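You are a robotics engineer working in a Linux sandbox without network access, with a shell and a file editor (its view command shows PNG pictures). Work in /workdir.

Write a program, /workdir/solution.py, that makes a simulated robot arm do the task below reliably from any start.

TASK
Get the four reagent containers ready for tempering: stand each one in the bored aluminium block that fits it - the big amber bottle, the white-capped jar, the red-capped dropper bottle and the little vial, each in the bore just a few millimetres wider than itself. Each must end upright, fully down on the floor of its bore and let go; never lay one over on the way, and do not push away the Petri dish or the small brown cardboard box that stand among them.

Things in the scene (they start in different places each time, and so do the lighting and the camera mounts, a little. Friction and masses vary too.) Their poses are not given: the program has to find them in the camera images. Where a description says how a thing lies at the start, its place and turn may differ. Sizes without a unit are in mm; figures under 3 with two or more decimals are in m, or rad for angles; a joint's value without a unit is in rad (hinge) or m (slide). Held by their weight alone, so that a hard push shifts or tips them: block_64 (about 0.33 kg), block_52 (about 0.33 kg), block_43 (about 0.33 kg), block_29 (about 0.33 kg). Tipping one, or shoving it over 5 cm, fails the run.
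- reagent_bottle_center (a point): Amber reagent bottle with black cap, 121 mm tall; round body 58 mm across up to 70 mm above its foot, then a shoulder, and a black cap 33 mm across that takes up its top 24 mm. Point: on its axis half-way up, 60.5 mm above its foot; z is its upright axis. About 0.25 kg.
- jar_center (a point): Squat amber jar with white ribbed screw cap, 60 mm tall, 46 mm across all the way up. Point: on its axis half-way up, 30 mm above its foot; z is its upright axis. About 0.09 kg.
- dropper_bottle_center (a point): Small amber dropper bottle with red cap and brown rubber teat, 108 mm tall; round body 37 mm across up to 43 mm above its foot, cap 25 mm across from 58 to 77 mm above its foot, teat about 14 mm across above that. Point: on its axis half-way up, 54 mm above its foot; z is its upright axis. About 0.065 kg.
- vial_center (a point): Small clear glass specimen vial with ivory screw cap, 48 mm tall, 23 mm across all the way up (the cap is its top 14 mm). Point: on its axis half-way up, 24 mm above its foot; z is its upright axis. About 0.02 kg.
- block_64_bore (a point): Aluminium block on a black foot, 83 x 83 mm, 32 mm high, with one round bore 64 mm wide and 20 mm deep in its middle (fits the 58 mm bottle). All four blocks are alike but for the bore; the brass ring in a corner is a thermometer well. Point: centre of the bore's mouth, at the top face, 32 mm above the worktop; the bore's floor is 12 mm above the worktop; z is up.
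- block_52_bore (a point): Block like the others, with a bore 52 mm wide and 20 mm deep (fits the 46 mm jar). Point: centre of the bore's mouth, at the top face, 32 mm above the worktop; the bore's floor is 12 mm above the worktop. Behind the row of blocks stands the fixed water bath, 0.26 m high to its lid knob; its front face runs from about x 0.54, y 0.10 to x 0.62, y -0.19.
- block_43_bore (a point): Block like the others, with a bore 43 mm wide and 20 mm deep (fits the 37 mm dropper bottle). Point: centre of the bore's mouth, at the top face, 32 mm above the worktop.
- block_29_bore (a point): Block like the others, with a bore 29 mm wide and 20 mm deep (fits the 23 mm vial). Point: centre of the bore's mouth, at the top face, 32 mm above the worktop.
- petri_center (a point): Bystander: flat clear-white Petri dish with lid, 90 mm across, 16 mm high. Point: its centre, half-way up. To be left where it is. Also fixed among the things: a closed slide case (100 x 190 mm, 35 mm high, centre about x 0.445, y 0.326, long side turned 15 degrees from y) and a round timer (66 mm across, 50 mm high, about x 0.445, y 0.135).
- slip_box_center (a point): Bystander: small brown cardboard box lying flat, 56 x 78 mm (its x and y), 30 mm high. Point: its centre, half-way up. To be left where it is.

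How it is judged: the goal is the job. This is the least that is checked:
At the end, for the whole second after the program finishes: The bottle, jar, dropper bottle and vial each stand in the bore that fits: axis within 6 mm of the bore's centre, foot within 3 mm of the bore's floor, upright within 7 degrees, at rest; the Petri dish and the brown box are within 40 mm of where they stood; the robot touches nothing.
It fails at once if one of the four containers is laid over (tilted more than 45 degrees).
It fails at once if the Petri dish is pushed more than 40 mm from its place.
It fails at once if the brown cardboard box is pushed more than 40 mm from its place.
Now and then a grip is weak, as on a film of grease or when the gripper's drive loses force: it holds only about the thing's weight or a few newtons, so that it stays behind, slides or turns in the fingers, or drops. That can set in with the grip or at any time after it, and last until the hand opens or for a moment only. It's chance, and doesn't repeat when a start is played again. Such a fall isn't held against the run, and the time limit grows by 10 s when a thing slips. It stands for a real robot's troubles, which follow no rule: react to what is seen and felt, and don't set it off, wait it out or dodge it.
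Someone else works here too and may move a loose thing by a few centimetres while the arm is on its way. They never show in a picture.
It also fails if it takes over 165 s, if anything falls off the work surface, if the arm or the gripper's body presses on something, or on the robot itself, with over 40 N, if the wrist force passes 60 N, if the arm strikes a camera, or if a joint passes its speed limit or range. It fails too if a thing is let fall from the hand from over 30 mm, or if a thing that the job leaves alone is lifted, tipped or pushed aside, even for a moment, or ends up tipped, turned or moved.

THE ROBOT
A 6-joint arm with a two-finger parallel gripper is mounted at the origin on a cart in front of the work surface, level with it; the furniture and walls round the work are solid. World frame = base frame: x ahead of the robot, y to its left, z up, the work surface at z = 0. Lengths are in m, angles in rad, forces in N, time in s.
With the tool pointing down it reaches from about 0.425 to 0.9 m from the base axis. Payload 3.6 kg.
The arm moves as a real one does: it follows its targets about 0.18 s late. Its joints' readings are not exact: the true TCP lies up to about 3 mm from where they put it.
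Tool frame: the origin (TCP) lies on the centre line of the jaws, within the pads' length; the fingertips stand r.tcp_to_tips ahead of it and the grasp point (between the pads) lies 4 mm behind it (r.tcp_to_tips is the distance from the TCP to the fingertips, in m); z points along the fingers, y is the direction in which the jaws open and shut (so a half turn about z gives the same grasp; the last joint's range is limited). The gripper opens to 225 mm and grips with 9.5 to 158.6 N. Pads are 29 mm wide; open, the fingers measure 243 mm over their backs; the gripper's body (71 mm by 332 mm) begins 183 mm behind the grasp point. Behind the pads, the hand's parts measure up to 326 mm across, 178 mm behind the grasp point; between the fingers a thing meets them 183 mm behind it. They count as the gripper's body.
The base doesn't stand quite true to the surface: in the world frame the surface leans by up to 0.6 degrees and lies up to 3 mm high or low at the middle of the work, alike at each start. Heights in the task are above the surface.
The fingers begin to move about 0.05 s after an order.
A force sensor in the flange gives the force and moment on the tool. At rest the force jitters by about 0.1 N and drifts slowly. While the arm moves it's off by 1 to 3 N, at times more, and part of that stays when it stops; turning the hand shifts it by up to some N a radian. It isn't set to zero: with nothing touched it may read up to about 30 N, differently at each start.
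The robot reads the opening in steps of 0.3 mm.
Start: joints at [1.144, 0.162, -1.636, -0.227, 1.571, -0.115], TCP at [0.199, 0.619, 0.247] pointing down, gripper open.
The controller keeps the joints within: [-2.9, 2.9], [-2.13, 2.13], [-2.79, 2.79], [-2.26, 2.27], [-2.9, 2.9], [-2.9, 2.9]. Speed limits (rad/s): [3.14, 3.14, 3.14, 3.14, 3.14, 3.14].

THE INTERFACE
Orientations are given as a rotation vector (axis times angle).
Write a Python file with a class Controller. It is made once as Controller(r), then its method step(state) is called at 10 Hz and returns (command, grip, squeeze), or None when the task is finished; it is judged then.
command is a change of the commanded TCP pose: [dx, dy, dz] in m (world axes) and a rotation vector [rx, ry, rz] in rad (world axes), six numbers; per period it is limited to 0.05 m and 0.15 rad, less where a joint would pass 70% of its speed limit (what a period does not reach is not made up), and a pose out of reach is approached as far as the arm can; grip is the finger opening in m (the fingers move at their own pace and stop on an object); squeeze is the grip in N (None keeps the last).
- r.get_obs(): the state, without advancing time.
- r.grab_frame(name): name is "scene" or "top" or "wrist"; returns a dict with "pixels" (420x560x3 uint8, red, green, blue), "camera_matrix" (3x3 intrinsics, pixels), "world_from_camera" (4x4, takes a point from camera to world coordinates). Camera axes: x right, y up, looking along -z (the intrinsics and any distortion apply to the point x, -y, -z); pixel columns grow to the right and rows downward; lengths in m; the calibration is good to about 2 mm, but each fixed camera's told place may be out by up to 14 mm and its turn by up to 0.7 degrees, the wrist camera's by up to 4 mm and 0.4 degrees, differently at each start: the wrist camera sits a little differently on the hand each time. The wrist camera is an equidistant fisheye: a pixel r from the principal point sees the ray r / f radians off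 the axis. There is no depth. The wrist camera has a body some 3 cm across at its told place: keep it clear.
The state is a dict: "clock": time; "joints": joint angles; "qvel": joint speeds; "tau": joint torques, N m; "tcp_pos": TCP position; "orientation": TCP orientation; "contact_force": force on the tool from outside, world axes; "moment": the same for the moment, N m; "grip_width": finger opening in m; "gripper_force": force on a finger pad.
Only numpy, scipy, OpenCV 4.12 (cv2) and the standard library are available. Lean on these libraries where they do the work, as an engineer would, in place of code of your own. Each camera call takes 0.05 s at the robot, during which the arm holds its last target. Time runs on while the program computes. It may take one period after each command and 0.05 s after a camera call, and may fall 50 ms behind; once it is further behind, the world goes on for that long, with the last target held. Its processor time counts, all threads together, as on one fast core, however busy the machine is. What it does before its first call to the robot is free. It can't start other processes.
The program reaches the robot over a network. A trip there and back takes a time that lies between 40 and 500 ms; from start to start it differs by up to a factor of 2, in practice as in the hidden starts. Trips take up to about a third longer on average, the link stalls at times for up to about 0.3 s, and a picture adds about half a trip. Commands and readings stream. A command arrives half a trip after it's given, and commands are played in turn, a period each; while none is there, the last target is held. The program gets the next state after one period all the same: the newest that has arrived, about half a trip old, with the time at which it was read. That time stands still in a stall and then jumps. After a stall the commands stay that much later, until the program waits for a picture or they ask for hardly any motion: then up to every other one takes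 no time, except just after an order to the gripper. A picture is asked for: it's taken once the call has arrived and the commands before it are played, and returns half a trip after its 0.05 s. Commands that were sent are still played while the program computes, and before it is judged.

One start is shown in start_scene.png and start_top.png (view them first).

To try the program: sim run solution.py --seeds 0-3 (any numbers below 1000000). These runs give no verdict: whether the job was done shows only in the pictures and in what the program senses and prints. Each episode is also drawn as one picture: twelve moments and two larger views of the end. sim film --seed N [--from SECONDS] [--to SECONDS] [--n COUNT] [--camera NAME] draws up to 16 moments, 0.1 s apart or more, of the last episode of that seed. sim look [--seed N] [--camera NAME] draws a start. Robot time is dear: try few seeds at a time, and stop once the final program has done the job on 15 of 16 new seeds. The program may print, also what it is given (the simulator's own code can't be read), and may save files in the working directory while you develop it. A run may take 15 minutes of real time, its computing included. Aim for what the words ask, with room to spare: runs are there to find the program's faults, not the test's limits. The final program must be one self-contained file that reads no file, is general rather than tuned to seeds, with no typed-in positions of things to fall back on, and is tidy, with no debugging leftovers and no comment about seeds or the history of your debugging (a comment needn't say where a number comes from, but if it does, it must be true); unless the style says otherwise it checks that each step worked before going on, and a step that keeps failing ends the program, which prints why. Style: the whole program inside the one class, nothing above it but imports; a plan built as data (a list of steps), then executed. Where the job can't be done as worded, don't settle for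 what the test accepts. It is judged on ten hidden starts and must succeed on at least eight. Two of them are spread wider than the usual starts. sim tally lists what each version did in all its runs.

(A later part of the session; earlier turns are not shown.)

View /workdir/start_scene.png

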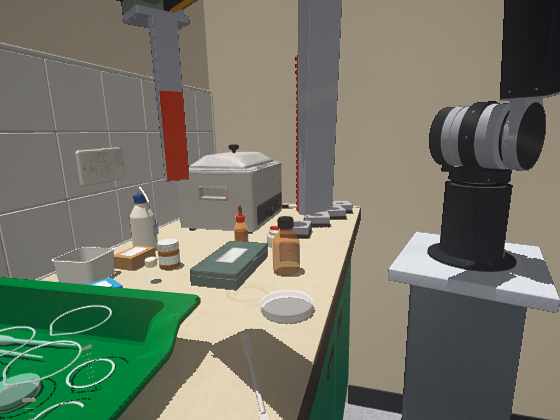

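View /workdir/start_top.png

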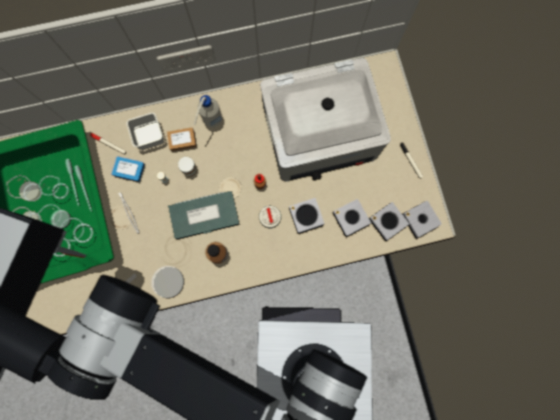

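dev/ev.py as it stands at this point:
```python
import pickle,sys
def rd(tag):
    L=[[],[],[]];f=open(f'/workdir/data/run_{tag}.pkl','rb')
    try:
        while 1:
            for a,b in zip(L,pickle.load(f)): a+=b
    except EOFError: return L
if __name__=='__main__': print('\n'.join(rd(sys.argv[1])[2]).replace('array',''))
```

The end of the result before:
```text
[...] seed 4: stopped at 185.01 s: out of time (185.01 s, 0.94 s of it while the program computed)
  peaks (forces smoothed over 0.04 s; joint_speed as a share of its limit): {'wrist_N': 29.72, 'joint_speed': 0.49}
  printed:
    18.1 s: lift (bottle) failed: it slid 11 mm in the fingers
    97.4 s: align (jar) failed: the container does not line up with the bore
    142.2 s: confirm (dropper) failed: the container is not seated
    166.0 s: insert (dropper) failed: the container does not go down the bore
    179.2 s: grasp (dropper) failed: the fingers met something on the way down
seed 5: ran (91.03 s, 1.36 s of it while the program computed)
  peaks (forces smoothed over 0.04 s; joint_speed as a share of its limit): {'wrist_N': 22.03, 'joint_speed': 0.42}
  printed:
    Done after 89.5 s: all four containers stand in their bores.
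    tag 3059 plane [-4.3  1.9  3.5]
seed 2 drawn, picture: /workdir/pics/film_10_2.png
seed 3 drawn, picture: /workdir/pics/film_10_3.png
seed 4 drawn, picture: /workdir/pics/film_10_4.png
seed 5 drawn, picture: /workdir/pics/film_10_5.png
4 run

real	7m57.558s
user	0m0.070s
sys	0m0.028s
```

```bash
cd /workdir; cat data/tags; for t in $(tail -4 data/tags); do case $t in 511|3059) ;; *) echo == $t; python3 dev/ev.py $t | cut -c1-130;; esac; done
```

View /workdir/pics/film_10_4.png

```text
1991
3059
15477
511
6229
== 15477
0.0 #-1 survey None
9.6 #6     fit bottle's bore (([ 475. , -297.4,   -6.2]), 'd', ([-0.5, -2.4, -6.2]), 'r-0.22 s1.00')
9.6 #6     fit jar's bore (([ 472.1, -291.6,    1.4]), 'd', ([-0.4, -2.6,  1.4]), 'r1.03 s0.58')
9.6 #6     fit dropper's bore (([ 450.9, -185.5,   -5.4]), 'd', ([-0.6, -1.5, -5.4]), 'r-0.08 s0.99')
9.6 #6     fit jar's bore (([459.3, -78.5,  -5.2]), 'd', ([-1.2,  0.5, -5.2]), 'r-0.07 s0.98')
9.6 #6     fit dropper's bore None
9.6 #6     fit vial's bore (([456.3,  20.5,  -4.3]), 'd', ([-1.2,  0.5, -4.3]), 'r-0.06 s0.95')
9.6 #6     fit bottle (([610.7, 237.7,  -3.2]), 'd', ([ 0.7, -0.3, -3.2]), 'r-0.32 s0.76')
9.6 #6     fit jar (([296.3, 306.7,  -2.5]), 'd', ([-0.2, -0.3, -2.5]), 'r-0.20 s0.94')
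9.6 #6     fit dropper (([524.3, 437.3,  -2. ]), 'd', ([ 1.3, -0.2, -2. ]), 'r0.10 s0.94')
9.6 #6     fit vial (([425. , 467.7,  -1. ]), 'd', ([ 1. ,  0.2, -1. ]), 'r-0.24 s0.93')
9.6 #6 approach bottle
12.9 #7     fit bottle (([612.1, 235.9,  -3.1]), 'd', ([ 1.4, -1.8, -0. ]), 'r-0.02 s1.00')
14.1 #8     fit bottle (([612.2, 235.7,  -3.1]), 'd', ([ 0.1, -0.2, -0. ]), 'r-0.11 s1.00')
14.1 #8 grasp bottle
17.1 #9     fit bottle (([612.4, 235.9,  -3.1]), 'd', ([-0. ,  0.1, -0. ]), 'r-0.19 s0.95')
17.1 #9 lift bottle
18.1 #10     fit bottle (([614.9, 234.1,  11. ]), 'd', ([ 3. , -1.6, -0. ]), 'r-0.20 s0.66')
18.1 #10     fit bottle (([613.1, 235.2,   3. ]), 'd', ([ 1.2, -0.5, -0. ]), 'r-0.20 s0.96')
18.1 #10     hold [611.8 235.8   0.1] [-0.1 -0.  45.5] slid 10.9
18.1 #10 put_back bottle
20.7 #10 approach bottle
21.1 #11     fit bottle (([613.3, 236.3,  -3.1]), 'd', ([ 0.9,  0.4, -0. ]), 'r-0.11 s0.98')
21.1 #11 grasp bottle
24.3 #12     fit bottle (([613.6, 236.6,  -3.1]), 'd', ([ 0.2, -0.1, -0. ]), 'r-0.21 s0.92')
24.3 #12 lift bottle
25.3 #13     fit bottle (([613.2, 236.5,  11.1]), 'd', ([ 0.1,  0.1, -0. ]), 'r-0.21 s0.95')
25.3 #13     hold [613.  236.4  10.8] [ 0.1 -0.1 34.8] slid 0.2
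25.3 #13 carry bottle
32.9 #13 align bottle
32.9 #14     fit bottle (([ 473.9, -294.7,   47. ]), 'd', ([-1.4,  2.5, -0. ]), 'r-0.21 s0.66')
32.9 #14     fit bottle (([ 475.2, -297.1,   39. ]), 'd', ([-0.2,  0.1, -0. ]), 'r-0.21 s0.98')
32.9 #14     hold [ 475.4 -297.2   38.7] [ 0.1 -0.1 43.2] slid 8.6
32.9 #14     fit bottle's bore None
32.9 #14     fit bottle's bore None
34.9 #15     fit bottle's bore (([ 473.3, -299.3,   -6.2]), 'd', ([-1.7, -1.9, -0. ]), 'r-0.15 s1.00')
34.9 #15 carry bottle
36.8 #16     fit bottle (([ 473.7, -299.4,   46.7]), 'd', ([-0.1, -0.2, -0. ]), 'r-0.21 s0.96')
36.8 #16     hold [ 473.7 -299.2   46.8] [ 0.1 -0.1 43. ] slid 8.4
36.8 #16     fit bottle's bore None
36.8 #16     fit bottle's bore None
38.8 #17     fit bottle's bore (([ 473.2, -299.2,   -6.2]), 'd', ([-0.1,  0.1, -0. ]), 'r-0.18 s1.00')
38.8 #17 carry bottle
40.8 #18     fit bottle (([ 473.5, -299.2,   46.6]), 'd', ([-0.1, -0.1, -0. ]), 'r-0.21 s0.96')
40.8 #18     hold [ 473.6 -299.1   46.5] [ 0.1 -0.1 43.1] slid 8.5
40.8 #18     fit bottle's bore None
40.8 #18     fit bottle's bore None
42.8 #19     fit bottle's bore (([ 473.3, -299.1,   -6.2]), 'd', ([ 0. ,  0.1, -0. ]), 'r-0.15 s1.00')
42.8 #19 carry bottle
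44.7 #20     fit bottle (([ 473.4, -299.3,   46.7]), 'd', ([-0., -0., -0.]), 'r-0.21 s0.96')
44.7 #20     hold [ 473.4 -299.2   46.7] [ 0.1 -0.1 43.1] slid 8.5
44.7 #20     fit bottle's bore None
44.7 #20     fit bottle's bore (([ 474. , -299.6,   -6.2]), 'd', ([ 0.2, -1. , -0. ]), 'r-0.06 s1.00')
45.0 #20 insert bottle
48.5 #21     fit bottle (([ 475.5, -300.6,    5.3]), 'd', ([-0.3, -0.2, -0. ]), 'r-0.21 s0.96')
48.5 #21     hold [ 475.8 -300.4    6.3] [ 0.1 -0.1 42.1] slid 7.5
48.5 #21 release bottle
49.0 #22     fit bottle (([ 475.5, -300.7,    5.8]), 'd', ([-0.3, -0.3, -0. ]), 'r-0.20 s0.92')
49.9 #22 approach dropper
53.9 #23     fit dropper (([525.6, 436.3,  -1.8]), 'd', ([ 1.2, -1. ,  0. ]), 'r0.10 s1.00')
53.9 #23     fit vial None
55.0 #24     fit dropper (([525.9, 436.2,  -1.8]), 'd', ([ 0.3, -0.1,  0. ]), 'r0.11 s0.97')
55.0 #24     fit vial None
55.0 #24 grasp dropper
57.9 #25     fit dropper (([526.6, 436.9,  -1.8]), 'd', ([0.6, 0.4, 0. ]), 'r0.19 s1.00')
57.9 #25 lift dropper
58.8 #26     fit dropper (([526.2, 436.7,  12.3]), 'd', ([0. , 0.1, 0. ]), 'r0.19 s1.00')
58.8 #26     hold [526.1 436.6  12.1] [ 0.6 -0.3 34.8] slid 0.2
58.8 #26 carry dropper
64.8 #26 align dropper
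64.8 #27     fit dropper (([ 451.4, -185.3,   47.5]), 'd', ([-0.1,  0.2,  0. ]), 'r0.19 s1.00')
64.8 #27     hold [ 451.4 -185.5   47. ] [ 0.6 -0.3 35.3] slid 0.8
64.8 #27     fit dropper's bore (([ 450.3, -186.7,   -5.5]), 'd', ([-0.6, -1.2, -0. ]), 'r-0.09 s1.00')
65.1 #27 insert dropper
68.3 #28     fit dropper (([ 451.5, -187.5,    7.3]), 'd', ([-0.4, -0.2,  0. ]), 'r0.19 s1.00')
68.3 #28     hold [ 451.9 -187.3    8. ] [ 0.6 -0.3 34.6] slid 0.1
68.3 #28 release dropper
68.8 #29     fit dropper (([ 451.2, -187.6,    6.5]), 'd', ([-0.7, -0.3,  0. ]), 'r0.33 s1.00')
69.7 #29 approach jar
72.3 #30     fit jar (([296.7, 307.5,  -2.4]), 'd', ([ 0.4,  0.7, -0. ]), 'r-0.23 s1.00')
73.7 #31     fit jar (([296.9, 307.5,  -2.4]), 'd', ([ 0.2,  0. , -0. ]), 'r-0.35 s0.98')
73.7 #31 grasp jar
75.9 #32     fit jar (([297. , 308. ,  -2.4]), 'd', ([-0. ,  0.3, -0. ]), 'r-0.35 s1.00')
75.9 #32 lift jar
76.9 #33     fit jar (([296.7, 307.7,  12.1]), 'd', ([ 0. , -0.1, -0. ]), 'r-0.35 s1.00')
76.9 #33     hold [296.7 307.8  12.1] [ 0.  -0.3 34.6] slid 0.1
76.9 #33 carry jar
81.1 #33 align jar
81.1 #34     fit jar (([460.1, -78.5,  48.1]), 'd', ([-0. , -0.2, -0. ]), 'r-0.35 s0.97')
81.1 #34     hold [460.1 -78.4  47.9] [ 0.  -0.3 34.8] slid 0.2
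81.1 #34     fit jar's bore None
81.1 #34     fit jar's bore None
82.7 #35     fit jar's bore (([459.2, -78.6,  -4.9]), 'd', ([-0.1, -0.1, -0. ]), 'r-0.09 s1.00')
82.7 #35 carry jar
84.4 #36     fit jar (([460. , -78.6,  48.2]), 'd', ([-0.1, -0.1, -0. ]), 'r-0.35 s0.94')
84.4 #36     hold [460.1 -78.5  48.1] [ 0.  -0.3 34.9] slid 0.4
84.4 #36     fit jar's bore None
84.4 #36     fit jar's bore None
85.9 #37     fit jar's bore (([459.2, -78.5,  -4.9]), 'd', ([-0. ,  0.1, -0. ]), 'r-0.16 s1.00')
85.9 #37 carry jar
87.6 #38     fit jar (([459.9, -78.5,  48.2]), 'd', ([-0.1, -0.1, -0. ]), 'r-0.35 s0.97')
87.6 #38     hold [460.1 -78.4  48.4] [ 0.  -0.3 34.8] slid 0.3
87.6 #38     fit jar's bore None
87.6 #38     fit jar's bore None
89.2 #39     fit jar's bore (([459.2, -78.6,  -4.9]), 'd', ([ 0.1, -0.1, -0. ]), 'r-0.13 s1.00')
89.2 #39 carry jar
90.8 #40     fit jar (([460. , -78.6,  48.2]), 'd', ([-0.2, -0.1, -0. ]), 'r-0.35 s0.91')
90.8 #40     hold [460.1 -78.5  48.5] [ 0.  -0.3 34.6] slid 0.0
90.8 #40     fit jar's bore None
90.8 #40     fit jar's bore None
92.4 #41     fit jar's bore (([459.1, -78.4,  -4.9]), 'd', ([-0.1,  0.1, -0. ]), 'r-0.11 s1.00')
92.4 #41 carry jar
94.1 #42     fit jar (([459.9, -78.4,  48.2]), 'd', ([-0.1, -0. , -0. ]), 'r-0.35 s0.94')
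94.1 #42     hold [460.  -78.4  48.2] [ 0.  -0.3 34.7] slid 0.1
94.1 #42     fit jar's bore None
94.1 #42     fit jar's bore None
95.7 #43     fit jar's bore (([459.2, -78.7,  -4.9]), 'd', ([ 0.1, -0.3, -0. ]), 'r-0.09 s1.00')
95.7 #43 carry jar
97.4 #43 put_back jar
105.0 #43 approach jar
105.4 #44     fit jar (([297.3, 308.7,  -2.4]), 'd', ([ 0.3,  0.7, -0. ]), 'r-0.16 s1.00')
106.8 #45     fit jar (([297.5, 308.7,  -2.4]), 'd', ([ 0.2,  0. , -0. ]), 'r-0.34 s0.98')
106.8 #45 grasp jar
108.9 #46     fit jar (([297.7, 309.3,  -2.4]), 'd', ([ 0.1,  0.2, -0. ]), 'r-0.36 s0.97')
108.9 #46 lift jar
109.8 #47     fit jar (([297.4, 309.1,  12.1]), 'd', ([ 0.,  0., -0.]), 'r-0.36 s1.00')
109.8 #47     hold [297.4 309.1  11.9] [ 0.1 -0.2 34.8] slid 0.2
109.8 #47 carry jar
114.2 #47 align jar
114.2 #48     fit jar (([459.7, -78.6,  47.9]), 'd', ([ 0. , -0.1, -0. ]), 'r-0.36 s0.91')
114.2 #48     hold [459.7 -78.5  47.7] [ 0.1 -0.2 35. ] slid 0.4
114.2 #48     fit jar's bore None
114.2 #48     fit jar's bore (([459.3, -79.4,  -4.9]), 'd', ([-1.9, -1.2, -0. ]), 'r-0.10 s0.95')
114.5 #48 insert jar
118.0 #49     fit jar (([460.4, -79.6,   8.4]), 'd', ([-0.5, -0.1,  0. ]), 'r-0.36 s0.91')
118.0 #49     hold [460.9 -79.6   9.1] [ 0.1 -0.2 34.3] slid -0.3
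118.0 #49 release jar
118.5 #50     fit jar (([459.7, -79.6,   7.1]), 'd', ([-1.2, -0.1, -0. ]), 'r-0.22 s0.98')
119.4 #50 approach vial
122.5 #51     fit vial (([427.7, 468.4,  -1.6]), 'd', ([ 2.6,  0.8, -0. ]), 'r-0.13 s0.94')
123.9 #52     fit vial (([427.7, 468. ,  -1.6]), 'd', ([ 0.1, -0.4, -0. ]), 'r-0.12 s0.88')
123.9 #52 grasp vial
125.8 #53     fit vial (([428.4, 468.1,  -1.6]), 'd', ([ 0.4, -0.1,  0. ]), 'r0.11 s1.00')
125.8 #53 lift vial
126.8 #54     fit vial (([428. , 467.7,  12.7]), 'd', ([0.1, 0. , 0. ]), 'r0.11 s1.00')
126.8 #54     hold [428.  467.7  12.4] [ 0.2 -0.3 34.8] slid 0.3
126.8 #54 carry vial
131.4 #54 align vial
131.4 #55     fit vial (([456.4,  20.9,  48.3]), 'd', ([-0.1, -0.1, -0. ]), 'r0.11 s1.00')
131.4 #55     hold [456.4  21.   48.2] [ 0.2 -0.3 34.9] slid 0.4
131.4 #55     fit vial's bore (([456.9,  20. ,  -4.3]), 'd', ([ 0.7, -0.5, -0. ]), 'r-0.15 s1.00')
131.7 #55 insert vial
134.8 #56     fit vial (([458.6,  19.8,   9. ]), 'd', ([-0.2, -0.2, -0. ]), 'r0.11 s1.00')
134.8 #56     hold [458.8  20.    8.7] [ 0.2 -0.3 35.3] slid 0.7
134.8 #56 release vial
135.4 #57     fit vial (([458.1,  19.7,   7.7]), 'd', ([-0.8, -0.3,  0. ]), 'r0.07 s1.00')
136.3 #57 look_over None
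142.2 #60 confirm bottle
142.2 #60     fit bottle (([ 476.7, -298.4,    6.8]), 'd', ([0.9, 2. , 1. ]), 'r-0.13 s0.90')
142.2 #60 confirm jar
142.2 #60     fit jar (([460. , -78.7,   7.2]), 'd', ([-0.9,  0.9,  0.1]), 'r0.02 s0.87')
142.2 #60 confirm dropper
142.2 #60     fit dropper (([ 451.5, -186.4,   15.4]), 'd', ([-0.4,  0.8,  8.9]), 'r0.27 s0.87')
142.2 #60 search dropper
147.1 #63     fit dropper (([ 451.1, -186.5,   13. ]), 'd', ([ 1.1,  4.5, 18.5]), 'r0.45 s0.86')
147.1 #63     fit dropper (([ 451.3, -186.6,   16.9]), 'd', ([-0.2, -0.1,  8.4]), 'r0.42 s0.88')
147.1 #63     fit dropper (([ 451.3, -186.6,   17.1]), 'd', ([ -1.7,  -1.6, -10.3]), 'r0.43 s0.87')
147.1 #63 approach dropper
148.5 #64     fit dropper (([ 453.5, -187.8,   16.9]), 'd', ([ 2.1, -1.2, -0. ]), 'r-0.08 s1.00')
148.5 #64     fit bottle (([ 476.3, -299.2,    6.8]), 'd', ([-0.4, -0.8, -0. ]), 'r-0.18 s1.00')
148.5 #64     fit jar (([458.8, -78.9,   7.2]), 'd', ([-1.3, -0.2, -0. ]), 'r-0.07 s0.96')
148.5 #64 grasp dropper
151.6 #65     fit dropper (([ 455.3, -187.6,   16.9]), 'd', ([ 1.6, -0.1, -0. ]), 'r-0.16 s1.00')
151.6 #65 lift dropper
152.6 #66     fit dropper (([ 454.8, -187.6,   31.3]), 'd', ([ 0.1, -0. , -0. ]), 'r-0.16 s1.00')
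152.6 #66     hold [ 454.7 -187.5   31. ] [ 1.5 -0.6 34.9] slid 0.3
152.6 #66 carry dropper
154.5 #66 align dropper
154.5 #67     fit dropper (([ 450.5, -186.5,   47.5]), 'd', ([-0.1,  0.1, -0. ]), 'r-0.16 s1.00')
154.5 #67     hold [ 450.7 -186.6   47.6] [ 1.5 -0.6 34.8] slid 0.2
154.5 #67     fit dropper's bore None
154.5 #67     fit dropper's bore (([ 450.5, -186.1,   -5.5]), 'd', ([-0.3,  1.6, -0. ]), 'r-0.12 s1.00')
154.8 #67 insert dropper
157.6 #68     fit dropper (([ 450.6, -185.8,   16. ]), 'd', ([-0.9,  0.4,  0. ]), 'r-0.16 s1.00')
157.6 #68     hold [ 451.5 -186.2   18. ] [ 1.5 -0.6 32.8] slid -1.7
158.7 #68 align dropper
158.7 #69     fit dropper (([ 450.8, -185.7,   46.6]), 'd', ([ 0.3, -0.1, -0. ]), 'r-0.16 s1.00')
158.7 #69     hold [ 450.5 -185.6   45.7] [ 1.5 -0.6 33.8] slid -0.8
158.7 #69     fit dropper's bore None
160.5 #70     fit dropper's bore (([ 445.2, -182.2,   -5.5]), 'd', ([-5.3,  3.9, -0. ]), 'r-0.07 s1.00')
160.5 #70 carry dropper
163.1 #71     fit dropper (([ 445.7, -182.2,   47.5]), 'd', ([ 0., -0., -0.]), 'r-0.16 s1.00')
163.1 #71     hold [ 445.7 -182.1   47.1] [ 1.5 -0.6 34.2] slid -0.4
163.1 #71     fit dropper's bore (([ 445.3, -182.8,   -5.5]), 'd', ([ 0.1, -0.5, -0. ]), 'r-0.17 s1.00')
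165.2 #72     fit dropper (([ 444.6, -182.1,   34.6]), 'd', ([ 0.1,  0. , -0. ]), 'r-0.16 s1.00')
165.2 #72     hold [ 444.5 -182.1   34.4] [ 1.5 -0.6 34.4] slid -0.1
166.0 #72 put_back dropper
172.9 #72 approach dropper
173.9 #73     fit dropper (([ 458.7, -191.2,   16.9]), 'd', ([ 3.4, -3.7, -0. ]), 'r-0.07 s0.68')
173.9 #73     fit dropper (([ 406. , -164.5,   16.9]), 'd', ([-3.3,  1.5,  0. ]), 'r0.11 s0.63')
173.9 #73     fit bottle (([ 476.3, -299.1,    6.8]), 'd', ([ 0.,  0., -0.]), 'r-0.18 s0.98')
173.9 #73     fit jar (([458.8, -78.8,   7.2]), 'd', ([ 0. ,  0.1, -0. ]), 'r-0.03 s1.00')
175.7 #74     fit dropper (([ 404.9, -159.9,   16.9]), 'd', ([-1.1,  4.7, -0. ]), 'r-0.32 s0.89')
175.7 #74     fit bottle (([ 475.9, -298.8,    6.8]), 'd', ([-0.4,  0.3, -0. ]), 'r-0.43 s0.98')
175.7 #74     fit jar (([459.1, -79.3,   7.2]), 'd', ([ 0.3, -0.5,  0. ]), 'r-0.00 s1.00')
176.5 #75     fit dropper (([ 404.7, -159.6,   16.9]), 'd', ([-0.2,  0.3, -0. ]), 'r-0.28 s0.82')
176.5 #75     fit bottle (([ 476. , -298.8,    6.8]), 'd', ([ 0.1,  0. , -0. ]), 'r-0.44 s1.00')
176.5 #75     fit jar (([459.1, -79.3,   7.2]), 'd', ([-0.,  0., -0.]), 'r-0.08 s1.00')
176.5 #75 grasp dropper
179.2 #75 search dropper
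== 6229
0.0 #-1 survey None
9.7 #6     fit dropper's bore (([ 437.2, -312.7,   -5.9]), 'd', ([-0.8, -2.7, -5.9]), 'r-0.11 s0.99')
9.7 #6     fit vial's bore (([ 434.4, -304.6,   -0.2]), 'd', ([-0.6, -0.6, -0.2]), 'r0.48 s0.50')
9.7 #6     fit bottle's bore (([ 435.6, -215.9,   -6.9]), 'd', ([-0.9, -1.9, -6.9]), 'r-0.63 s0.93')
9.7 #6     fit jar's bore (([ 433.9, -210.5,   -7. ]), 'd', ([ 0.4, -1. , -7. ]), 'r0.49 s0.63')
9.7 #6     fit dropper's bore (([ 431. , -206.1,   -2.4]), 'd', ([-1. , -1.1, -2.4]), 'r0.58 s0.58')
9.7 #6     fit jar's bore (([474.8,  26.3,  -5.2]), 'd', ([-0.7, -1.2, -5.2]), 'r-0.74 s0.83')
9.7 #6     fit dropper's bore None
9.7 #6     fit vial's bore (([474.8, -76.8,  -5.8]), 'd', ([-0.7, -0.8, -5.8]), 'r-0.63 s0.79')
9.7 #6     fit bottle (([587.7, 272.1,  -2.5]), 'd', ([ 1.7,  2.6, -2.5]), 'r-0.03 s0.64')
9.7 #6     fit jar (([598.4, 395.9,  -2.4]), 'd', ([ 0.4,  0.4, -2.4]), 'r-0.15 s0.78')
9.7 #6     fit dropper (([318.8, 361.8,  -1.4]), 'd', ([-0.2, -0.7, -1.4]), 'r0.25 s1.00')
9.7 #6     fit vial (([485. , 484.8,  -1.3]), 'd', ([-0.5, -0.7, -1.3]), 'r-0.08 s0.88')
9.7 #6 approach dropper
14.2 #7     fit dropper (([319.4, 361.9,  -1.9]), 'd', ([0.6, 0.1, 0. ]), 'r0.18 s1.00')
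15.3 #8     fit dropper (([319.6, 362. ,  -1.9]), 'd', ([0.1, 0. , 0. ]), 'r0.10 s1.00')
15.3 #8 grasp dropper
18.2 #9     fit dropper (([319.9, 362.4,  -1.9]), 'd', ([0.1, 0.2, 0. ]), 'r0.15 s1.00')
18.2 #9 lift dropper
19.1 #10     fit dropper (([323. , 363.8,  12.8]), 'd', ([ 3.3,  1.6, -0. ]), 'r0.15 s0.77')
19.1 #10     fit dropper (([320.8, 362.9,   4.8]), 'd', ([ 1. ,  0.7, -0. ]), 'r0.15 s1.00')
19.1 #10     hold [319.7 362.2   1.6] [ 0.1 -0.2 45.8] slid 11.3
19.1 #10 put_back dropper
21.4 #10 approach dropper
21.9 #11     fit dropper (([318.7, 362.3,  -1.9]), 'd', ([-1.2, -0.1,  0. ]), 'r0.15 s1.00')
23.0 #12     fit dropper (([318.8, 362.2,  -1.9]), 'd', ([ 0.1, -0.1,  0. ]), 'r0.22 s1.00')
23.0 #12 grasp dropper
25.9 #13     fit dropper (([319.1, 362.8,  -1.9]), 'd', ([0.2, 0.3, 0. ]), 'r0.11 s1.00')
25.9 #13 lift dropper
26.9 #14     fit dropper (([318.6, 362.7,  12.6]), 'd', ([ 0., -0.,  0.]), 'r0.11 s1.00')
26.9 #14     hold [318.6 362.7  12.5] [ 0.2 -0.2 34.7] slid 0.1
26.9 #14 carry dropper
33.8 #14 align dropper
33.8 #15     fit dropper (([ 437.4, -312.6,   45.9]), 'd', ([-0.1,  0. ,  0. ]), 'r0.11 s1.00')
33.8 #15     hold [ 437.5 -312.6   45.6] [ 0.2 -0.2 35. ] slid 0.4
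33.8 #15     fit dropper's bore (([ 435.6, -315.4,   -7. ]), 'd', ([-1.6, -2.7, -0. ]), 'r-0.02 s1.00')
34.2 #15 insert dropper
37.2 #16     fit dropper (([ 436.7, -316.5,    7.7]), 'd', ([-0.2, -0.3,  0. ]), 'r0.11 s1.00')
37.2 #16     hold [ 436.9 -316.2    8.6] [ 0.2 -0.2 34.1] slid -0.5
37.2 #16 release dropper
37.8 #17     fit dropper (([ 437.3, -317.4,    5. ]), 'd', ([ 0.4, -1.2,  0. ]), 'r0.41 s1.00')
38.6 #17 approach bottle
41.8 #18     fit bottle (([588.7, 270. ,  -3.1]), 'd', ([ 0.9, -2.1, -0. ]), 'r-0.23 s1.00')
41.8 #18     fit jar (([598.9, 393.5,  -2.2]), 'd', ([ 0.6, -2.3, -0. ]), 'r-0.08 s1.00')
41.8 #18 grasp bottle
45.2 #19     fit bottle (([588.7, 270.1,  -3.1]), 'd', ([-0.1, -0.2, -0. ]), 'r-0.28 s0.95')
45.2 #19 lift bottle
46.2 #20     fit bottle (([588.3, 270. ,  11.1]), 'd', ([ 0.1,  0.1, -0. ]), 'r-0.28 s0.95')
46.2 #20     hold [588.1 269.9  10.9] [-0.2 -0.1 34.9] slid 0.3
46.2 #20 carry bottle
51.6 #20 align bottle
51.6 #21     fit bottle (([ 436.3, -216.4,   46.8]), 'd', ([ 0.1, -0.2, -0. ]), 'r-0.28 s0.90')
51.6 #21     hold [ 436.2 -216.2   47. ] [-0.2 -0.1 34.7] slid 0.1
51.6 #21     fit bottle's bore None
51.6 #21     fit bottle's bore None
53.5 #22     fit bottle's bore (([ 433.4, -215.7,   -6.3]), 'd', ([-2.2,  0.2, -0. ]), 'r-0.24 s0.85')
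53.5 #22 carry bottle
55.5 #23     fit bottle (([ 434.2, -215.8,   46.9]), 'd', ([-0.1, -0.1, -0. ]), 'r-0.28 s0.93')
55.5 #23     hold [ 434.3 -215.7   46.8] [-0.2 -0.1 34.7] slid 0.1
55.5 #23     fit bottle's bore None
55.5 #23     fit bottle's bore None
57.4 #24     fit bottle's bore (([ 433.3, -215.6,   -6.3]), 'd', ([-0.1,  0.1, -0. ]), 'r-0.30 s0.77')
57.4 #24 carry bottle
59.4 #25     fit bottle (([ 434. , -215.7,   46.9]), 'd', ([-0.1, -0.1, -0. ]), 'r-0.28 s0.93')
59.4 #25     hold [ 434.1 -215.6   46.9] [-0.2 -0.1 34.7] slid 0.2
59.4 #25     fit bottle's bore None
59.4 #25     fit bottle's bore None
61.2 #26     fit bottle's bore (([ 433.2, -215.5,   -6.3]), 'd', ([-0.1,  0.1, -0. ]), 'r-0.33 s0.88')
61.2 #26 carry bottle
63.2 #27     fit bottle (([ 433.8, -215.8,   46.9]), 'd', ([-0.1, -0. , -0. ]), 'r-0.28 s0.93')
63.2 #27     hold [ 433.9 -215.8   46.9] [-0.2 -0.1 34.7] slid 0.1
63.2 #27     fit bottle's bore None
63.2 #27     fit bottle's bore None
65.1 #28     fit bottle's bore (([ 433.3, -215.6,   -6.3]), 'd', ([ 0.1, -0.2, -0. ]), 'r-0.24 s0.90')
65.1 #28 carry bottle
67.1 #29     fit bottle (([ 434. , -215.8,   46.9]), 'd', ([-0.1, -0.1, -0. ]), 'r-0.28 s0.93')
67.1 #29     hold [ 434.1 -215.7   46.9] [-0.2 -0.1 34.7] slid 0.1
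67.1 #29     fit bottle's bore None
67.1 #29     fit bottle's bore None
69.0 #30     fit bottle's bore (([ 433.3, -215.7,   -6.3]), 'd', ([-0., -0., -0.]), 'r-0.28 s0.94')
69.0 #30 carry bottle
71.0 #30 put_back bottle
81.4 #30 approach bottle
81.8 #31     fit bottle (([590.1, 270.8,  -3.1]), 'd', ([ 1.3,  0.7, -0. ]), 'r-0.15 s0.98')
81.8 #31     fit jar (([599. , 393.5,  -2.2]), 'd', ([ 0.1, -0.1, -0. ]), 'r-0.04 s0.98')
81.8 #31 grasp bottle
85.3 #32     fit bottle (([590. , 270.9,  -3.1]), 'd', ([-0.2, -0.3, -0. ]), 'r-0.28 s0.95')
85.3 #32 lift bottle
86.3 #33     fit bottle (([589.6, 270.8,  11.1]), 'd', ([ 0.2,  0.1, -0. ]), 'r-0.28 s0.93')
86.3 #33     hold [589.4 270.7  10.8] [-0.4 -0.1 34.9] slid 0.4
86.3 #33 carry bottle
91.7 #33 align bottle
91.7 #34     fit bottle (([ 433.9, -216. ,   46.8]), 'd', ([-0. , -0.1, -0. ]), 'r-0.28 s0.90')
91.7 #34     hold [ 433.9 -215.9   47. ] [-0.4 -0.1 34.8] slid 0.2
91.7 #34     fit bottle's bore (([ 433.2, -217.3,   -6.3]), 'd', ([-0.1, -1.6, -0. ]), 'r-0.05 s1.00')
92.1 #34 insert bottle
95.9 #35     fit bottle (([ 434.3, -217.9,    6.7]), 'd', ([-0.4, -0.2, -0. ]), 'r-0.28 s0.95')
95.9 #35     hold [ 434.6 -217.8    7.2] [-0.4 -0.1 34.3] slid -0.3
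95.9 #35 release bottle
96.6 #36     fit bottle (([ 434. , -218.4,    5.7]), 'd', ([-0.6, -0.6, -0. ]), 'r-0.16 s0.95')
97.4 #36 approach vial
100.7 #37     fit vial (([487.2, 483.3,  -1.3]), 'd', ([ 2.2, -1.6,  0. ]), 'r0.02 s0.94')
100.7 #37     fit jar (([600.9, 395.6,  -2.2]), 'd', ([1.9, 2.1, 0. ]), 'r0.00 s0.85')
102.1 #38     fit vial (([487.4, 483.7,  -1.3]), 'd', ([0.2, 0.5, 0. ]), 'r0.18 s0.92')
102.1 #38     fit jar (([601. , 395.5,  -2.2]), 'd', ([ 0.1, -0.1, -0. ]), 'r-0.13 s0.88')
102.1 #38 grasp vial
104.0 #39     fit vial (([487.3, 483.6,  -1.3]), 'd', ([-0.5, -0.2,  0. ]), 'r0.14 s0.92')
104.0 #39 lift vial
105.0 #40     fit vial (([486.9, 483.5,  12.9]), 'd', ([0. , 0.2, 0. ]), 'r0.14 s0.92')
105.0 #40     hold [486.9 483.2  12.4] [-0.5 -0.3 35. ] slid 0.4
105.0 #40 carry vial
110.1 #40 align vial
110.1 #41     fit vial (([475.2, -76.4,  47.6]), 'd', ([-0.3,  0.3,  0. ]), 'r0.14 s0.80')
110.1 #41     fit vial None
110.1 #41     fit vial None
110.1 #41     hold [475.5 -76.7  47.7] [-0.5 -0.3 34.9] slid 0.4
110.1 #41     fit vial's bore (([473. , -78.1,  -5.3]), 'd', ([-1.8, -1.3,  0. ]), 'r0.02 s1.00')
110.5 #41 insert vial
114.0 #42     fit vial (([474.2, -78.7,   8.6]), 'd', ([-0.2, -0.4,  0. ]), 'r0.14 s0.73')
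114.0 #42     fit vial (([475.8, -77. ,   0.6]), 'd', ([1.4, 1.3, 0. ]), 'r0.14 s0.56')
114.0 #42     fit vial None
114.0 #42     hold [474.5 -78.3   9.4] [-0.5 -0.3 34.1] slid -0.5
114.0 #42 release vial
114.7 #43     fit vial (([473.8, -78.4,   6.7]), 'd', ([-0.7, -0.2,  0. ]), 'r0.38 s0.83')
115.5 #43 approach jar
118.2 #44     fit jar (([601.6, 394.5,  -2.2]), 'd', ([ 0.6, -1. ,  0. ]), 'r0.66 s0.92')
119.7 #45     fit jar (([601.8, 394.5,  -2.2]), 'd', ([ 0.2, -0.1,  0. ]), 'r0.52 s0.71')
119.7 #45 grasp jar
121.7 #46     fit jar (([602.3, 395.3,  -2.2]), 'd', ([0.3, 0.6, 0. ]), 'r0.80 s0.94')
121.7 #46 lift jar
122.7 #47     fit jar (([601.8, 394.8,  11.9]), 'd', ([-0. , -0.2,  0. ]), 'r0.81 s0.59')
122.7 #47     fit jar (([601.4, 395.5,   3.9]), 'd', ([-0.4,  0.5,  0. ]), 'r0.80 s0.61')
122.7 #47     fit jar (([599.5, 394.1,  -4.1]), 'd', ([-2.3, -0.9,  0. ]), 'r0.80 s0.58')
122.7 #47     fit jar (([597.9, 393.1, -12.1]), 'd', ([-3.9, -1.9, -0. ]), 'r0.80 s0.64')
122.7 #47     fit jar (([603.3, 395.9, -20.1]), 'd', ([ 1.5,  0.9, -0. ]), 'r0.80 s0.53')
122.7 #47     hold [601.8 395.   -0.1] [ 0.4 -0.5 46.6] slid 12.0
122.7 #47 put_back jar
125.3 #47 approach jar
125.8 #48     fit jar (([601.3, 396.9,  -2.2]), 'd', ([-1. ,  1.6,  0. ]), 'r0.65 s0.94')
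127.2 #49     fit jar (([601.6, 396.9,  -2.2]), 'd', ([0.3, 0. , 0. ]), 'r0.63 s0.77')
127.2 #49 grasp jar
129.2 #50     fit jar (([600.2, 397.2,  -2.2]), 'd', ([-1.5, -0.1, -0. ]), 'r-0.15 s0.88')
129.2 #50 lift jar
130.2 #51     fit jar (([599.9, 396.9,  11.9]), 'd', ([ 0.2, -0.1,  0. ]), 'r-0.15 s0.91')
130.2 #51     hold [599.7 396.9  11.5] [-1.5 -0.3 35. ] slid 0.4
130.2 #51 carry jar
134.2 #51 align jar
134.2 #52     fit jar (([474.8,  26.4,  48. ]), 'd', ([-0.1,  0.1, -0. ]), 'r-0.15 s0.83')
134.2 #52     hold [475.   26.3  48.2] [-1.5 -0.3 34.8] slid 0.3
134.2 #52     fit jar's bore None
134.2 #52     fit jar's bore None
135.8 #53     fit jar's bore (([475.3,  27.2,  -4.6]), 'd', ([ 0.5,  0.9, -0. ]), 'r-0.76 s0.92')
135.8 #53 carry jar
137.6 #54     fit jar (([475.8,  27.4,  48.3]), 'd', ([-0.2, -0.1, -0. ]), 'r-0.15 s0.89')
137.6 #54     hold [476.   27.5  48.6] [-1.5 -0.3 34.5] slid -0.1
137.6 #54     fit jar's bore None
137.6 #54     fit jar's bore None
139.2 #55     fit jar's bore (([475.3,  27. ,  -4.6]), 'd', ([ 0. , -0.2, -0. ]), 'r-0.79 s0.94')
139.2 #55 carry jar
141.0 #56     fit jar (([476.1,  27.4,  48.3]), 'd', ([ 0. ,  0.1, -0. ]), 'r-0.15 s0.91')
141.0 #56     hold [476.   27.3  47.9] [-1.5 -0.3 34.9] slid 0.4
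141.0 #56     fit jar's bore None
141.0 #56     fit jar's bore None
142.6 #57     fit jar's bore (([475.4,  27.1,  -4.6]), 'd', ([ 0.1,  0.1, -0. ]), 'r-0.72 s0.94')
142.6 #57 carry jar
144.3 #58     fit jar (([476. ,  27.4,  48.3]), 'd', ([-0.1, -0. , -0. ]), 'r-0.15 s0.86')
144.3 #58     hold [476.1  27.4  48.4] [-1.5 -0.3 34.9] slid 0.3
144.3 #58     fit jar's bore None
144.3 #58     fit jar's bore None
145.9 #59     fit jar's bore (([475.4,  27.2,  -4.6]), 'd', ([-0.1,  0. , -0. ]), 'r-0.78 s0.92')
145.9 #59 carry jar
147.7 #60     fit jar (([475.8,  27.4,  48.3]), 'd', ([-0.3,  0. , -0. ]), 'r-0.15 s0.83')
147.7 #60     hold [476.1  27.4  48.7] [-1.5 -0.3 34.4] slid -0.1
147.7 #60     fit jar's bore None
147.7 #60     fit jar's bore None
149.5 #61     fit jar's bore (([475.4,  27.1,  -4.6]), 'd', ([-0. , -0.1, -0. ]), 'r-0.79 s0.94')
149.5 #61 carry jar
151.4 #61 put_back jar
160.6 #61 approach jar
161.0 #62     fit jar (([601.3, 398.7,  -2.2]), 'd', ([1. , 1.5, 0. ]), 'r0.65 s0.85')
162.5 #63     fit jar (([601.9, 398.9,  -2.2]), 'd', ([0.6, 0.2, 0. ]), 'r0.73 s0.85')
162.5 #63 grasp jar
164.6 #64     fit jar (([601.8, 399.6,  -2.2]), 'd', ([-0.3,  0.3,  0. ]), 'r0.71 s0.59')
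164.6 #64 lift jar
165.5 #65     fit jar (([601.2, 399.4,  12.1]), 'd', ([-0.1,  0. ,  0. ]), 'r0.71 s0.69')
165.5 #65     fit jar (([601.3, 400.5,   4.1]), 'd', ([-0. ,  1.2, -0. ]), 'r0.71 s0.61')
165.5 #65     fit jar (([599.4, 399. ,  -3.9]), 'd', ([-2. , -0.3, -0. ]), 'r0.71 s0.62')
165.5 #65     fit jar None
165.5 #65     fit jar (([603.1, 400.4, -19.9]), 'd', ([1.8, 1. , 0. ]), 'r0.71 s0.59')
165.5 #65     hold [601.3 399.4  12.3] [-0.2 -0.4 34.3] slid -0.2
165.5 #65 carry jar
169.7 #65 align jar
169.7 #66     fit jar (([475.8,  27.5,  48. ]), 'd', ([0.2, 0.1, 0. ]), 'r0.71 s0.66')
169.7 #66     fit jar (([475.4,  27.8,  40. ]), 'd', ([-0.2,  0.4,  0. ]), 'r0.71 s0.73')
169.7 #66     fit jar (([473.7,  26.7,  32. ]), 'd', ([-1.9, -0.7,  0. ]), 'r0.71 s0.65')
169.7 #66     fit jar (([479.4,  30.1,  24. ]), 'd', ([3.8, 2.6, 0. ]), 'r0.71 s0.57')
169.7 #66     fit jar None
169.7 #66     hold [475.6  27.4  40.1] [-0.2 -0.4 42.3] slid 7.7
169.7 #66     fit jar's bore None
169.7 #66     fit jar's bore None
171.6 #67     fit jar's bore (([475.3,  26.9,  -4.6]), 'd', ([-0.1, -0.2, -0. ]), 'r-0.70 s0.94')
171.6 #67 carry jar
173.4 #68     fit jar (([475.8,  28.3,  48.3]), 'd', ([-0.1,  1.1,  0. ]), 'r0.71 s0.64')
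173.4 #68     fit jar (([473.9,  26.9,  40.3]), 'd', ([-2. , -0.3,  0. ]), 'r0.71 s0.64')
173.4 #68     fit jar (([479.9,  29.6,  32.3]), 'd', ([ 4. ,  2.4, -0. ]), 'r0.71 s0.63')
173.4 #68     fit jar (([478.1,  28.5,  24.3]), 'd', ([2.2, 1.3, 0. ]), 'r0.71 s0.59')
173.4 #68     hold [475.9  27.2  47.6] [-0.2 -0.4 43. ] slid 8.5
173.4 #68     fit jar's bore None
173.4 #68     fit jar's bore None
```

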